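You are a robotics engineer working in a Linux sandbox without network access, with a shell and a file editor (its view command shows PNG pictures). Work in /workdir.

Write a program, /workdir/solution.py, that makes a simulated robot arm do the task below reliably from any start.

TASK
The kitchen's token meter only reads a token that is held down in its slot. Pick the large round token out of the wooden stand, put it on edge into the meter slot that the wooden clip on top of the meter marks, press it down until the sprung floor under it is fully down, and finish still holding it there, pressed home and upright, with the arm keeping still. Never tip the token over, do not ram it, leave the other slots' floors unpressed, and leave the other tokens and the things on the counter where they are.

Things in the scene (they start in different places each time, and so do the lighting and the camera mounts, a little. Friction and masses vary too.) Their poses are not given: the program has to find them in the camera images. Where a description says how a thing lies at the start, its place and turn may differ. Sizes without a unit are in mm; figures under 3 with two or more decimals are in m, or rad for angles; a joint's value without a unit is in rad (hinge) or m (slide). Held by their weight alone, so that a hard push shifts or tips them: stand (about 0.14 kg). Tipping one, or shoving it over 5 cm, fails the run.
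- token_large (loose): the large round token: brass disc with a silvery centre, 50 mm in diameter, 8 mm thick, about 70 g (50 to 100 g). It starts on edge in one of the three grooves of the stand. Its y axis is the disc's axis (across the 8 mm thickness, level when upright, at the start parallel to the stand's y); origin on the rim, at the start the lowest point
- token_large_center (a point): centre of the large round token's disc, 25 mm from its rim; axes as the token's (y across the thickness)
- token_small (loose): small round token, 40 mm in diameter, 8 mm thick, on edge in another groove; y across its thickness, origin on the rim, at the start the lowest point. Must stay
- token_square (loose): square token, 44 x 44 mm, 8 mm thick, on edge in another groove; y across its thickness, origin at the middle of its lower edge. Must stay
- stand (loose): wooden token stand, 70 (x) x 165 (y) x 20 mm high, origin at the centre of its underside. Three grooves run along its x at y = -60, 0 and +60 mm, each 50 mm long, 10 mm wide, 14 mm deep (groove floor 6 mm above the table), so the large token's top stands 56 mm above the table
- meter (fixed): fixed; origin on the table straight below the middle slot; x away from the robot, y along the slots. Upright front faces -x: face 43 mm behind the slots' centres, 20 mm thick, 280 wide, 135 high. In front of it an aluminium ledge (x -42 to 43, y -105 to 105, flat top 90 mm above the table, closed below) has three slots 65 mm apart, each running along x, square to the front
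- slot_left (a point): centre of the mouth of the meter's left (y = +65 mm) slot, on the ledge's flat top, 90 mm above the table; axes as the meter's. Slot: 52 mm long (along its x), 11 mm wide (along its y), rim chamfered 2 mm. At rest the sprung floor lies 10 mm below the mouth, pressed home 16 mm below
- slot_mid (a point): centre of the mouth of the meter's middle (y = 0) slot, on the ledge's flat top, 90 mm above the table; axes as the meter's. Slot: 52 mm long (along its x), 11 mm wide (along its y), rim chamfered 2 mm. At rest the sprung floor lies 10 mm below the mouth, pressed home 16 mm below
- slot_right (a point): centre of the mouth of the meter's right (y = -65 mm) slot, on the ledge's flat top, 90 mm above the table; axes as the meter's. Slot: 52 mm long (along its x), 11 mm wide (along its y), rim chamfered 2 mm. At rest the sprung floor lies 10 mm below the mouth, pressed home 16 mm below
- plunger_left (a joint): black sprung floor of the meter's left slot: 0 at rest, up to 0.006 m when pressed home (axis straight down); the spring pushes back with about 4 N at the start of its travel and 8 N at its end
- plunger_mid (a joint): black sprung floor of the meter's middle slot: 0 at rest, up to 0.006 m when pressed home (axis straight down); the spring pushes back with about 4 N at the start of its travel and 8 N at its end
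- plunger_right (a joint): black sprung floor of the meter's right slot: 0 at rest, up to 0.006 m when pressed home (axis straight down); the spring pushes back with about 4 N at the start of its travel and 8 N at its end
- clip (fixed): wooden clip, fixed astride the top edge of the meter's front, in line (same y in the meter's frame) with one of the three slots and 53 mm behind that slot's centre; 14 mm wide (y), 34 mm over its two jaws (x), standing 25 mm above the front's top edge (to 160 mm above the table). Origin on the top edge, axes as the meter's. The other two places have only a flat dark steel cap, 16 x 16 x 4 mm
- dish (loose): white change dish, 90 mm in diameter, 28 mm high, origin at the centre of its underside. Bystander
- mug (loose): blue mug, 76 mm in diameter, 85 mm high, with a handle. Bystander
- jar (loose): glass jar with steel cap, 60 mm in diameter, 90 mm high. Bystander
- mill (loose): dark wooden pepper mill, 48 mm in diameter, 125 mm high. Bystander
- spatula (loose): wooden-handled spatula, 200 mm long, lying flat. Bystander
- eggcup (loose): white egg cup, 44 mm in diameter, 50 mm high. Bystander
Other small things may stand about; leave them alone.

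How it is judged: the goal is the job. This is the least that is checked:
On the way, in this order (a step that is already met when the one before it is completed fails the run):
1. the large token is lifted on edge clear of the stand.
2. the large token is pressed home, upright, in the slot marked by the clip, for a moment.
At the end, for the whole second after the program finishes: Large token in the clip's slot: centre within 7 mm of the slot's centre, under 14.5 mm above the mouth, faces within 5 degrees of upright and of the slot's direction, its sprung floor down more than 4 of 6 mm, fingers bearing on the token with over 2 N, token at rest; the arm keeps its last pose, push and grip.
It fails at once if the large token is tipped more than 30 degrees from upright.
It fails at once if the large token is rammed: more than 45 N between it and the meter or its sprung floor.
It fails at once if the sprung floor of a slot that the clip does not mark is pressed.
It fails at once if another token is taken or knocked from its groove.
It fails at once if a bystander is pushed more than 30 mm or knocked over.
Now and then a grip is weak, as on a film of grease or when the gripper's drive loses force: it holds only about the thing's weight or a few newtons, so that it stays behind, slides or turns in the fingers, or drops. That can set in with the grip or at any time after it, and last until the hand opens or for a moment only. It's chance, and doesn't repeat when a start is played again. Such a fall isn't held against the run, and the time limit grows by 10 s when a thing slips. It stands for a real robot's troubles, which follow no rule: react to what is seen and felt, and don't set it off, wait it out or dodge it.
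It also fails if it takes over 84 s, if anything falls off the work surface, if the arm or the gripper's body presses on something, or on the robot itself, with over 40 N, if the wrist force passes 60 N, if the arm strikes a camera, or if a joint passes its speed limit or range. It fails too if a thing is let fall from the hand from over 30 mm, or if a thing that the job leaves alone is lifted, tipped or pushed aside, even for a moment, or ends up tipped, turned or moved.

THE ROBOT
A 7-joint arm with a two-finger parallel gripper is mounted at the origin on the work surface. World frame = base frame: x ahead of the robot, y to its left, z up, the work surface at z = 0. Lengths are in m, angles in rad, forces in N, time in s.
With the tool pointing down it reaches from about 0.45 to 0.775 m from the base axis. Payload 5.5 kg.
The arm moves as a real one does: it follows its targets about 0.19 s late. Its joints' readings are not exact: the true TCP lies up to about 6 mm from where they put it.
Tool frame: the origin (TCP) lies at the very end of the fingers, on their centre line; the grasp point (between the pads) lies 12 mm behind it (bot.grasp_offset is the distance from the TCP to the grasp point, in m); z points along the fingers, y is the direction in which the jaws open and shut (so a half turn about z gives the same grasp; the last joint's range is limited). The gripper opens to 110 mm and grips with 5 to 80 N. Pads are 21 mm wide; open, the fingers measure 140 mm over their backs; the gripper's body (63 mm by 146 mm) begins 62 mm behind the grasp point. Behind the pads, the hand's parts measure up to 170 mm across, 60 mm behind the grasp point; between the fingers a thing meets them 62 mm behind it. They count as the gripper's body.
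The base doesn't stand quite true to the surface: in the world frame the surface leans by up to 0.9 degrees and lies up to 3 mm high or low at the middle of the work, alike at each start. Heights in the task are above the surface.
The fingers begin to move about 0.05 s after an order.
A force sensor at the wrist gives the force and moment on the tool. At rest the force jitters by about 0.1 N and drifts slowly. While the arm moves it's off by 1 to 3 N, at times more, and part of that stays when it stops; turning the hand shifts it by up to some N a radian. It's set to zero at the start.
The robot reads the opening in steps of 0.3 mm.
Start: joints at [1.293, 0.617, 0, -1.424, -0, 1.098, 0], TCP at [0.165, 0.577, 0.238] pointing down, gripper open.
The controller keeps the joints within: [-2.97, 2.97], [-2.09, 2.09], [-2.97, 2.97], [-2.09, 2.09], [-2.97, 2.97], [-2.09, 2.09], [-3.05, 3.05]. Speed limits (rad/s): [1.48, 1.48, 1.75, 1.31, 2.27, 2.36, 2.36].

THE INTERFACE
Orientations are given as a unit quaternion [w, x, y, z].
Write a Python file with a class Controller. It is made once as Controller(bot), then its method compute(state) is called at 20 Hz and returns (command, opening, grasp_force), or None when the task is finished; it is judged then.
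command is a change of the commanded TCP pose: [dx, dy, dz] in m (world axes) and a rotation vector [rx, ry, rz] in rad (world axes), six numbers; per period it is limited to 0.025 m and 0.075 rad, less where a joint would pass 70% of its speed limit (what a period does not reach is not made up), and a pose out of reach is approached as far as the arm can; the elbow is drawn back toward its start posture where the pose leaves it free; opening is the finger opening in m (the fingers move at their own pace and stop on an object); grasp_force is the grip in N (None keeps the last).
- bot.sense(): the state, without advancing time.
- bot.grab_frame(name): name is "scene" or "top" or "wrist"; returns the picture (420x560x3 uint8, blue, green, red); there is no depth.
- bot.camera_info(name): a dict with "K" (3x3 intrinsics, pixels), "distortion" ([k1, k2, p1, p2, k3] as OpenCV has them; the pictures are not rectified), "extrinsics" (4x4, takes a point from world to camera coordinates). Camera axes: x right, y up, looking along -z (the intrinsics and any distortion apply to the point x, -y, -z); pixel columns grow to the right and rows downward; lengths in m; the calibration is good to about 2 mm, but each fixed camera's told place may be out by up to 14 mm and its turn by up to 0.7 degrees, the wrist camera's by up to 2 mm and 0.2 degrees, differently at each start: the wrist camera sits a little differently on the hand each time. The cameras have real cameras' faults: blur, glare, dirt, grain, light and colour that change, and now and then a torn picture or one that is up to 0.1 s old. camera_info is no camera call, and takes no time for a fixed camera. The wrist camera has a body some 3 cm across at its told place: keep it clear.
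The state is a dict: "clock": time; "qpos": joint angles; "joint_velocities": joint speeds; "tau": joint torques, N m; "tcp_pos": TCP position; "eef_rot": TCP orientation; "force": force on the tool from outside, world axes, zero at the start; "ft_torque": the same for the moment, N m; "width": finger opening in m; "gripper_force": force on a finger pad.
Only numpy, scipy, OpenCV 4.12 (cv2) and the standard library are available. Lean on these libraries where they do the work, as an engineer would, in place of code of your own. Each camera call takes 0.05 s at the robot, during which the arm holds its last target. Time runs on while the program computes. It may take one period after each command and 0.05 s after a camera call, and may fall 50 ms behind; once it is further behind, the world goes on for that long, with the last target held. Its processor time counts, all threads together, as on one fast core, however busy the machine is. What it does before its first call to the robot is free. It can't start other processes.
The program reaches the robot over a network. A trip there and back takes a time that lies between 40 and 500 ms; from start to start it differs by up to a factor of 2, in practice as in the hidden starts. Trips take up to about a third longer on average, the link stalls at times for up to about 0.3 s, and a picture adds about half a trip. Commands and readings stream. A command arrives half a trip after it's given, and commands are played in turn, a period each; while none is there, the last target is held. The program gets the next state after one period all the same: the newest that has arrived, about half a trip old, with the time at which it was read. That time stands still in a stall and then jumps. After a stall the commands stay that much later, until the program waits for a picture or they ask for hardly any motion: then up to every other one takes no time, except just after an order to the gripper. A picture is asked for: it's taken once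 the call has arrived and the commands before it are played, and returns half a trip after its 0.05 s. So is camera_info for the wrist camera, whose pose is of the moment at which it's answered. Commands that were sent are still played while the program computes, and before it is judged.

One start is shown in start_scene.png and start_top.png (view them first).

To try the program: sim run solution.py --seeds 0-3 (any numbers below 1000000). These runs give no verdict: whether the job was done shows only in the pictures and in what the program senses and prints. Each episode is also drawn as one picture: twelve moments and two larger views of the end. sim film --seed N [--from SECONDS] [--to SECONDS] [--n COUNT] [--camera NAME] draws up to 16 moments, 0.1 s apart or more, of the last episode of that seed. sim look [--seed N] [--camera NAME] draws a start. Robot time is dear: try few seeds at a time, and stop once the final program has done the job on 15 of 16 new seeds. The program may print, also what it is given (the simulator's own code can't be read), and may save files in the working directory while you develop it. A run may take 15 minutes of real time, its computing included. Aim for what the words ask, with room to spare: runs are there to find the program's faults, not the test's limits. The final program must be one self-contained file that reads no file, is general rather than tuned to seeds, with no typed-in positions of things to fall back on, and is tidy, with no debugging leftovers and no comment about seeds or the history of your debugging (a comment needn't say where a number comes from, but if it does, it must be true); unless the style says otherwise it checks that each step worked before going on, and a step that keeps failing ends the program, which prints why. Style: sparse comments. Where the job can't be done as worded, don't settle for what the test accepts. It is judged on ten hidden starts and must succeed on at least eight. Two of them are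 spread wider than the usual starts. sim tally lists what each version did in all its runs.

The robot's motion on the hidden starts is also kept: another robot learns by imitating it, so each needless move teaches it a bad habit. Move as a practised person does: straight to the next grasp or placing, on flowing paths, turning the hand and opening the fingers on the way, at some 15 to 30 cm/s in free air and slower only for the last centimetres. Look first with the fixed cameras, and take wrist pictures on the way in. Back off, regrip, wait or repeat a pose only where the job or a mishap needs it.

View /workdir/start_scene.png

View /workdir/start_top.png

```bash
cd /workdir; ls -la; sim --help; sim run --help; sim look --help; sim film --help; nproc; python3 -V
```

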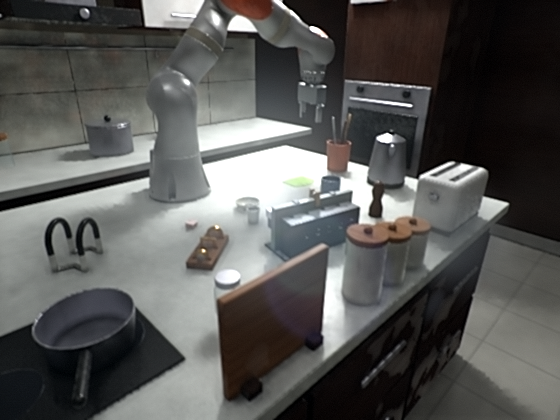

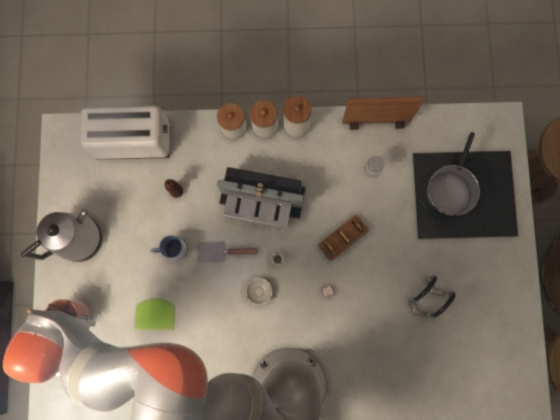

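```text
total 600
drwxr-xr-x  3 agent agent   4096 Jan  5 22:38 .
drwxr-xr-x 23 root  root    4096 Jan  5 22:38 ..
drwxr-xr-x  2 agent agent   4096 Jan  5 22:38 pics
-rw-r--r--  1 agent agent 313185 Jan  1  1970 start_scene.png
-rw-r--r--  1 agent agent 284901 Jan  1  1970 start_top.png
usage: sim [-h] {run,look,film,tally} ...

positional arguments:
  {run,look,film,tally}

options:
  -h, --help            show this help message and exit
usage: sim run [-h] [--seeds SEEDS] [--film] program

positional arguments:
  program

options:
  -h, --help     show this help message and exit
  --seeds SEEDS
  --film
usage: sim look [-h] [--seed SEED] [--camera CAMERA]

options:
  -h, --help       show this help message and exit
  --seed SEED
  --camera CAMERA
usage: sim film [-h] [--seed SEED] [--from START] [--to STOP] [--n N]
                [--camera CAMERA]

options:
  -h, --help       show this help message and exit
  --seed SEED
  --from START
  --to STOP
  --n N
  --camera CAMERA
4
Python 3.13.15
```

```bash
cd /workdir; ls pics; mkdir -p d; cat > probe.py <<'E'
import numpy as np, cv2, pickle, time, os
class Controller:
    def __init__(s, bot):
        s.bot=bot
    def compute(s, st):
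        b=s.bot; out={'st':st}
        for n in ('top','scene','wrist'):
            t=b.sense()['clock']
            out[n]=b.grab_frame(n); out[n+'_i']=b.camera_info(n)
            print(n,t,b.sense()['clock'])
        k=len([f for f in os.listdir('d') if f.startswith('p')])
        pickle.dump(out,open('d/p%03d.pkl'%k,'wb'))
        if k==0:
            np.set_printoptions(precision=4,suppress=True)
            print(st, b.grasp_offset, [a for a in dir(b) if a[0]!='_'])
            for n in ('top','scene','wrist'): print(n,out[n+'_i'], np.linalg.inv(out[n+'_i']['extrinsics']))
        return None
E
sim run probe.py --seeds 0-1; ls d pics; sim look --seed 2 --camera top; sim look --seed 2 --camera wrist
```

```text
seed 0: ran (4.52 s)
  peaks (forces smoothed over 0.04 s; joint_speed as a share of its limit): {'wrist_N': 0.03, 'joint_speed': 0.0}
  printed:
    top 0.0 0.5833
    scene 0.5833 1.4667
    wrist 1.4667 2.975
seed 1: ran (4.05 s)
  peaks (forces smoothed over 0.04 s; joint_speed as a share of its limit): {'wrist_N': 0.03, 'joint_speed': 0.0}
  printed:
    top 0.0 0.4917
    scene 0.4917 1.2833
    wrist 1.2833 2.5083
    {'clock': 0.0, 'qpos': array([ 1.293 ,  0.6173,  0.    , -1.4244,  0.    ,  1.0983, -0.    ]), 'joint_velocities': array([-0.0027,  0.0001,  0.0035,  0.0031,  0.0018,  0.003 ,  0.0015]), 'tau': array([  0.4725, -59.9463,  -0.1982,  24.8602,  -0.5957,  -0.0273,
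             0.0104]), 'tcp_pos': array([0.1645, 0.577 , 0.2375]), 'eef_rot': array([ 0.0006, -0.6024,  0.7982,  0.0005]), 'force': array([0., 0., 0.]), 'ft_torque': array([ 0.0056, -0.0128,  0.0038]), 'gripper_force': 0.0, 'width': 0.11041} 0.0125 ['IKError', 'camera_info', 'grab_frame', 'grasp_offset', 'sense']
    top {'K': array([[537.7167,   0.    , 285.2167],
           [  0.    , 537.7167, 222.5667],
           [  0.    ,   0.    ,   1.    ]]), 'distortion': array([-0.0057,  0.    ,  0.    ,  0.    ,  0.    ]), 'extrinsics': array([[-0.0196, -0.9998, -0.0024,  0.032 ],
           [ 0.983 , -0.0197,  0.1826, -0.5421],
           [-0.1826,  0.0012,  0.9832, -1.7659],
           [ 0.    ,  0.    ,  0.    ,  1.    ]])} [[-0.0196  0.983  -0.1826  0.211 ]
     [-0.9998 -0.0197  0.0012  0.0235]
     [-0.0024  0.1826  0.9832  1.8353]
     [ 0.      0.      0.      1.    ]]
    scene {'K': array([[372.89,   0.  , 279.5 ],
           [  0.  , 372.89, 209.5 ],
           [  0.  ,   0.  ,   1.  ]]), 'distortion': array([-0.05,  0.06,  0.  ,  0.  ,  0.  ]), 'extrinsics': array([[ 0.712 ,  0.7021,  0.0098, -0.3895],
           [-0.2892,  0.2804,  0.9153,  0.0659],
           [ 0.6399, -0.6545,  0.4027, -1.4696],
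           [ 0.    ,  0.    ,  0.    ,  1.    ]])} [[ 0.712  -0.2892  0.6399  1.2368]
     [ 0.7021  0.2804 -0.6545 -0.7069]
     [ 0.0098  0.9153  0.4027  0.5353]
     [ 0.      0.      0.      1.    ]]
    wrist {'K': array([[343.5162,   0.    , 284.4613],
           [  0.    , 343.0087, 209.115 ],
           [  0.    ,   0.    ,   1.    ]]), 'distortion': array([-0.0514,  0.0635,  0.0001,  0.0017, -0.0223]), 'extrinsics': array([[ 0.9618, -0.2737, -0.0001,  0.0104],
           [ 0.2609,  0.9169, -0.3019, -0.5338],
           [ 0.0827,  0.2904,  0.9533, -0.5618],
           [ 0.    ,  0.    ,  0.    ,  1.    ]])} [[ 0.9618  0.2609  0.0827  0.1757]
     [-0.2737  0.9169  0.2904  0.6555]
     [-0.0001 -0.3019  0.9533  0.3744]
     [ 0.      0.      0.      1.    ]]
2 run
d:
p000.pkl
p001.pkl

pics:
picture: /workdir/pics/look_1.png
picture: /workdir/pics/look_2.png
```

View /workdir/pics/look_1.png

View /workdir/pics/look_2.png

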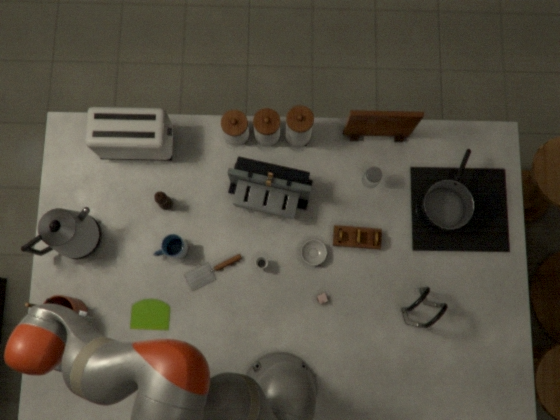

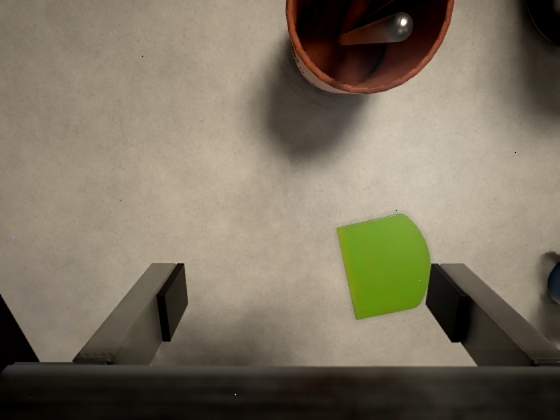

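```bash
cd /workdir; mkdir -p L; time (for s in $(seq 0 39); do p=$(sim look --seed $s --camera top | awk '{print $2}'); mv $p L/top_$s.png; done); python3 -c "
import cv2,numpy as np
for k in range(2):
    im=[cv2.imread('L/top_%d.png'%i)[90:340,110:450] for i in range(20*k,20*k+20)]
    cv2.imwrite('m%d.png'%k,np.vstack([np.hstack(im[i*5:i*5+5]) for i in range(4)]))
"
```

View /workdir/m0.png

View /workdir/m1.png

```text

real	1m25.551s
user	0m1.259s
sys	0m0.496s
```

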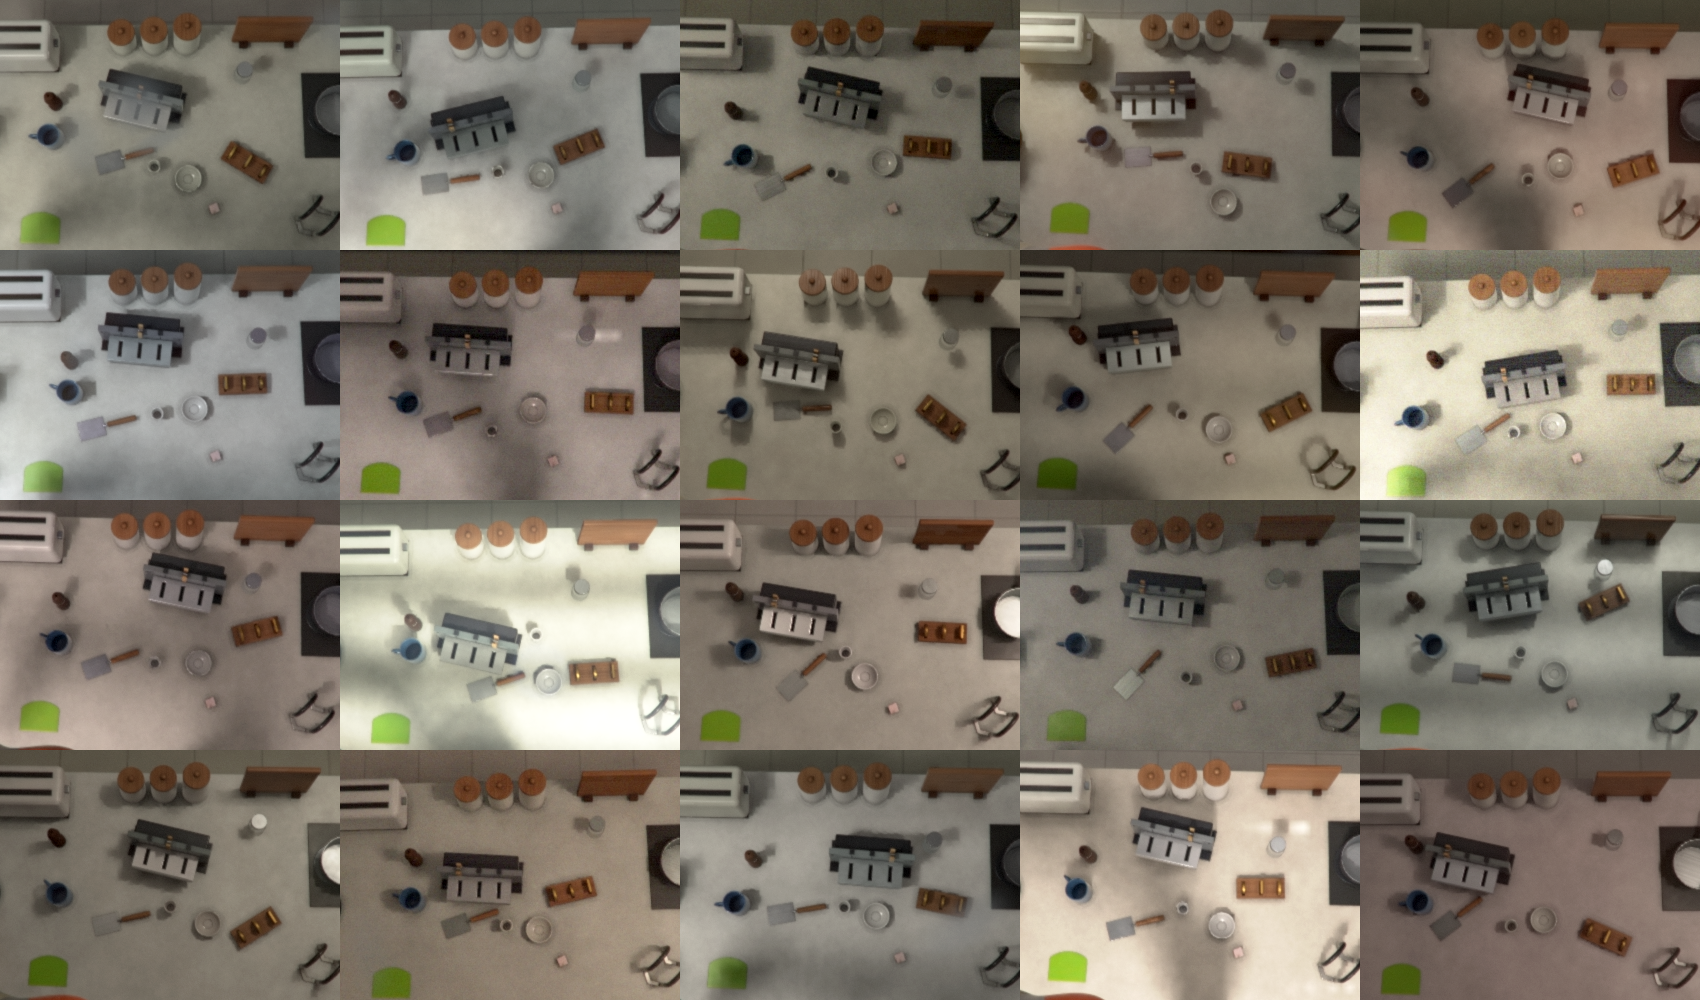

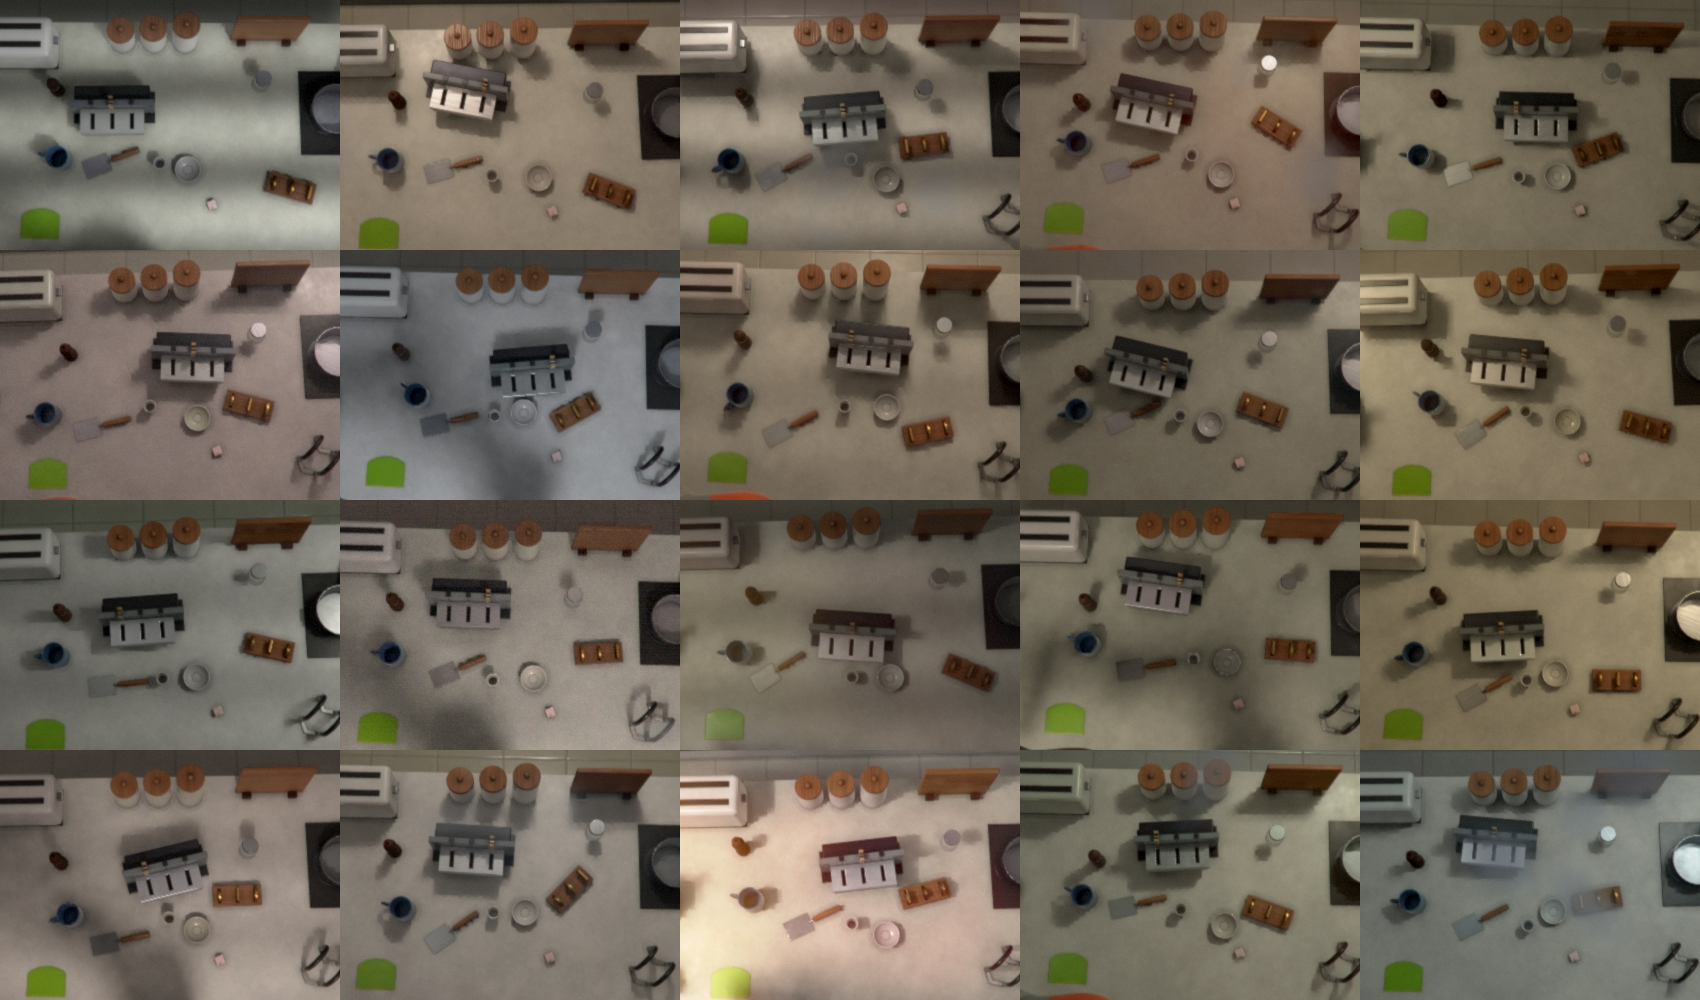

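```bash
cd /workdir; cat > vis.py <<'E'
import cv2
import numpy as np
from scipy.spatial.transform import Rotation as Rot

def pose(p, yaw=0.0):
    T = np.eye(4)
    c, s = np.cos(yaw), np.sin(yaw)
    T[:2, :2] = [[c, -s], [s, c]]
    T[:3, 3] = p
    return T

def apply(T, pts):
    return np.asarray(pts, float) @ T[:3, :3].T + T[:3, 3]

def yaw_of(T):
    return np.arctan2(T[1, 0], T[0, 0])

class View:
    def __init__(self, image, info, extrinsics):
        self.image = image.astype(np.float32)
        self.K, self.dist = np.array(info["K"]), np.array(info["distortion"])
        self.E = np.diag([1.0, -1, -1, 1]) @ extrinsics
        self.eye = np.linalg.inv(self.E)[:3, 3]

    def project(self, pts):
        c = apply(self.E, pts)
        x, y = c[..., 0] / c[..., 2], c[..., 1] / c[..., 2]
        k1, k2, p1, p2, k3 = self.dist
        r2 = np.minimum(x * x + y * y, 1.5)
        g = 1 + r2 * (k1 + r2 * (k2 + r2 * k3))
        u = x * g + 2 * p1 * x * y + p2 * (r2 + 2 * x * x)
        v = y * g + p1 * (r2 + 2 * y * y) + 2 * p2 * x * y
        return np.stack([self.K[0, 0] * u + self.K[0, 2], self.K[1, 1] * v + self.K[1, 2]], -1)

    def sample(self, px):
        return cv2.remap(self.image, px.astype(np.float32), None, cv2.INTER_LINEAR, borderMode=cv2.BORDER_REPLICATE)

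def grid(hx, hy, step):
    nx, ny = round(hx / step), round(hy / step)
    return np.mgrid[-nx:nx + 1, -ny:ny + 1] * step

def warmth(bgr):
    return (bgr[..., 2] - bgr[..., 0]) / (bgr[..., 2] + bgr[..., 0] + 20)

def lightness(bgr):
    return np.log(bgr.mean(-1) + 15)

def stand_template(step):
    x, y = grid(0.052, 0.1, step)
    return (abs(x) < 0.035) & (abs(y) < 0.0825)

def ledge_template(step):
    x, y = grid(0.037, 0.097, step)
    return np.clip((abs((y + 0.0325) % 0.065 - 0.0325)-0.006)/step+0.5,0,1).clip(np.clip((abs(x)-0.026)/step+.5,0,1))

def search(view, feature, template, centre, half, yaws, step):
    x, y = grid(half, half, step)
    plan = feature(view.sample(view.project(np.stack([x, y, 0 * x], -1) + centre)))
    tpl = cv2.GaussianBlur(template(step).astype(np.float32), (0, 0), 0.8)
    mid = (len(plan) - 1) / 2
    best = (-1, None)
    for yaw in yaws:
        M = cv2.getRotationMatrix2D((mid, mid), -np.degrees(yaw), 1)
        turned = cv2.warpAffine(plan, M, plan.shape, borderValue=float(np.median(plan[::4,::4])))
        cov = cv2.matchTemplate(turned, (tpl - tpl.mean())/tpl.std(), cv2.TM_CCORR)/tpl.size
        h,w=tpl.shape
        var = (cv2.blur(turned**2,(w,h))-cv2.blur(turned,(w,h))**2)[h//2:-(h//2), w//2:-(w//2)]
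        score = cov/np.sqrt(var+0.04**2)
        _, top, _, (j, i) = cv2.minMaxLoc(score)
        if top > best[0]:
            T = pose(centre, yaw) @ pose([(i + h // 2 - mid) * step, (j + w // 2 - mid) * step, 0])
            best = (top, T)
    return best
E
cat > t1.py <<'E'
from vis import *
import pickle,time
cv2.setNumThreads(1)
d=pickle.load(open('d/p000.pkl','rb')); I=d['top_i']
print(pickle.load(open('d/p001.pkl','rb'))['top_i'],pickle.load(open('d/p001.pkl','rb'))['wrist_i'])
ims=[]
for s in range(40):
    im=cv2.imread('L/top_%d.png'%s); v=View(im,I,I['extrinsics']); t=time.time()
    a,S=search(v,warmth,stand_template,[.45,-.1,.02],.42,np.radians(np.arange(-90,90,7.5)),.005)
    t1=time.time()
    b,M=search(v,lightness,ledge_template,[.62,0,.09],.42,np.radians(np.arange(-44,45,4)),.004)
    print(s,'%.2f'%a,S[:2,3].round(3),np.degrees(yaw_of(S)).round(),'%.2f'%b,M[:2,3].round(3),np.degrees(yaw_of(M)).round(),'%.3f %.3f'%(t1-t,time.time()-t1))
    for T,hx,hy in((S,.035,.0825),(M,.043,.105)):
        cv2.polylines(im,[v.project(apply(T,[[hx,hy,0],[-hx,hy,0],[-hx,-hy,0],[hx,-hy,0]])).round().astype(np.int32)],True,(0,255,0))
    ims.append(im[130:320,170:440])
cv2.imwrite('m0.png',np.vstack([np.hstack(ims[i*8:i*8+8]) for i in range(5)]))
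E
python3 t1.py
```

View /workdir/m0.png

```text
{'K': array([[537.71666667,   0.        , 285.21666667],
       [  0.        , 537.71666667, 222.56666667],
       [  0.        ,   0.        ,   1.        ]]), 'distortion': array([-0.0057,  0.    ,  0.    ,  0.    ,  0.    ]), 'extrinsics': array([[-0.01301838, -0.99987847,  0.0085768 , -0.00276525],
       [ 0.98417774, -0.01129719,  0.1768235 , -0.55661654],
       [-0.17670512,  0.01074305,  0.98420521, -1.75006045],
       [ 0.        ,  0.        ,  0.        ,  1.        ]])} {'K': array([[343.51625,   0.     , 284.46125],
       [  0.     , 343.00875, 209.115  ],
       [  0.     ,   0.     ,   1.     ]]), 'distortion': array([-0.05141,  0.06352,  0.00013,  0.00172, -0.0223 ]), 'extrinsics': array([[ 9.61822770e-01, -2.73673082e-01, -6.33791471e-05,
         1.03791417e-02],
       [ 2.60883323e-01,  9.16943142e-01, -3.01919139e-01,
        -5.33827960e-01],
       [ 8.26852561e-02,  2.90376167e-01,  9.53333535e-01,
        -5.61816662e-01],
       [ 0.00000000e+00,  0.00000000e+00,  0.00000000e+00,
         1.00000000e+00]])}
0 0.92 [ 0.445 -0.218] -30.0 0.74 [0.609 0.149] -16.0 0.048 0.027
1 0.94 [ 0.495 -0.195] 23.0 0.92 [0.518 0.154] 12.0 0.016 0.022
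2 0.95 [ 0.494 -0.222] -7.0 0.90 [0.622 0.085] -12.0 0.016 0.021
3 0.93 [ 0.433 -0.153] -7.0 0.71 [0.624 0.16 ] 0.0 0.015 0.020
4 0.91 [ 0.412 -0.307] 15.0 0.93 [ 0.629 -0.014] -12.0 0.015 0.022
5 0.94 [ 0.54 -0.21] 0.0 0.91 [0.646 0.139] -4.0 0.015 0.019
6 0.92 [ 0.475 -0.295] -7.0 0.92 [0.613 0.181] -4.0 0.015 0.021
7 0.92 [ 0.422 -0.268] -38.0 0.77 [0.577 0.222] -12.0 0.015 0.021
8 0.90 [ 0.439 -0.283] 23.0 0.93 [0.625 0.209] 4.0 0.016 0.020
9 0.91 [ 0.535 -0.305] 0.0 0.89 [0.511 0.05 ] 12.0 0.015 0.021
10 0.94 [ 0.55 -0.26] 15.0 0.95 [ 0.669 -0.002] -12.0 0.015 0.020
11 0.86 [ 0.405 -0.245] 0.0 0.94 [0.462 0.162] -16.0 0.015 0.019
12 0.92 [ 0.542 -0.279] -7.0 0.82 [0.57  0.227] -12.0 0.015 0.021
13 0.92 [ 0.441 -0.298] 7.0 0.90 [0.623 0.133] -8.0 0.015 0.020
14 0.84 [ 0.657 -0.22 ] 23.0 0.76 [0.637 0.107] 8.0 0.015 0.020
15 0.93 [ 0.389 -0.245] 30.0 0.75 [0.606 0.054] -16.0 0.016 0.021
16 0.92 [ 0.515 -0.17 ] 15.0 0.89 [0.517 0.139] -4.0 0.015 0.019
17 0.85 [ 0.479 -0.265] -7.0 0.94 [ 0.57  -0.029] -4.0 0.015 0.019
18 0.92 [ 0.525 -0.2  ] 0.0 0.92 [0.651 0.108] -12.0 0.015 0.019
19 0.91 [ 0.357 -0.208] -23.0 0.88 [0.567 0.252] -12.0 0.015 0.019
20 0.90 [ 0.355 -0.359] -15.0 0.91 [0.58  0.232] 0.0 0.015 0.019
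21 0.93 [ 0.345 -0.289] -23.0 0.78 [0.645 0.195] -12.0 0.016 0.020
22 0.93 [ 0.5   -0.209] 7.0 0.74 [0.548 0.059] 4.0 0.015 0.020
23 0.84 [ 0.562 -0.257] -30.0 0.73 [0.6   0.176] -12.0 0.015 0.019
24 0.93 [ 0.488 -0.192] 23.0 0.87 [0.553 0.021] -4.0 0.014 0.018
25 0.91 [ 0.462 -0.228] -15.0 0.69 [ 0.584 -0.036] 0.0 0.015 0.019
26 0.94 [ 0.444 -0.179] 30.0 0.92 [ 0.534 -0.038] 4.0 0.015 0.019
27 0.92 [ 0.375 -0.221] 7.0 0.81 [ 0.621 -0.024] -8.0 0.015 0.019
28 0.93 [ 0.451 -0.203] -23.0 0.71 [0.555 0.193] -16.0 0.014 0.019
29 0.94 [ 0.389 -0.348] -15.0 0.81 [0.569 0.128] -4.0 0.015 0.019
30 0.94 [ 0.49  -0.297] -15.0 0.91 [0.543 0.131] 4.0 0.015 0.020
31 0.91 [ 0.475 -0.26 ] 0.0 0.95 [0.6   0.178] -4.0 0.014 0.018
32 0.93 [ 0.403 -0.357] -23.0 0.89 [0.486 0.037] -4.0 0.014 0.019
33 0.93 [ 0.484 -0.301] -7.0 0.95 [0.66  0.144] -8.0 0.014 0.018
34 0.92 [ 0.38 -0.25] 0.0 0.74 [0.487 0.131] 4.0 0.015 0.019
35 0.92 [ 0.5  -0.19] 0.0 0.93 [0.537 0.044] 12.0 0.014 0.019
36 0.89 [ 0.521 -0.164] 45.0 0.73 [0.615 0.166] -8.0 0.014 0.019
37 0.92 [ 0.507 -0.214] 15.0 0.91 [ 0.56  -0.004] 4.0 0.014 0.019
38 0.91 [ 0.443 -0.222] -23.0 0.71 [0.628 0.08 ] 0.0 0.015 0.019
39 0.46 [ 0.489 -0.206] 7.0 0.60 [0.634 0.16 ] -8.0 0.015 0.019
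```

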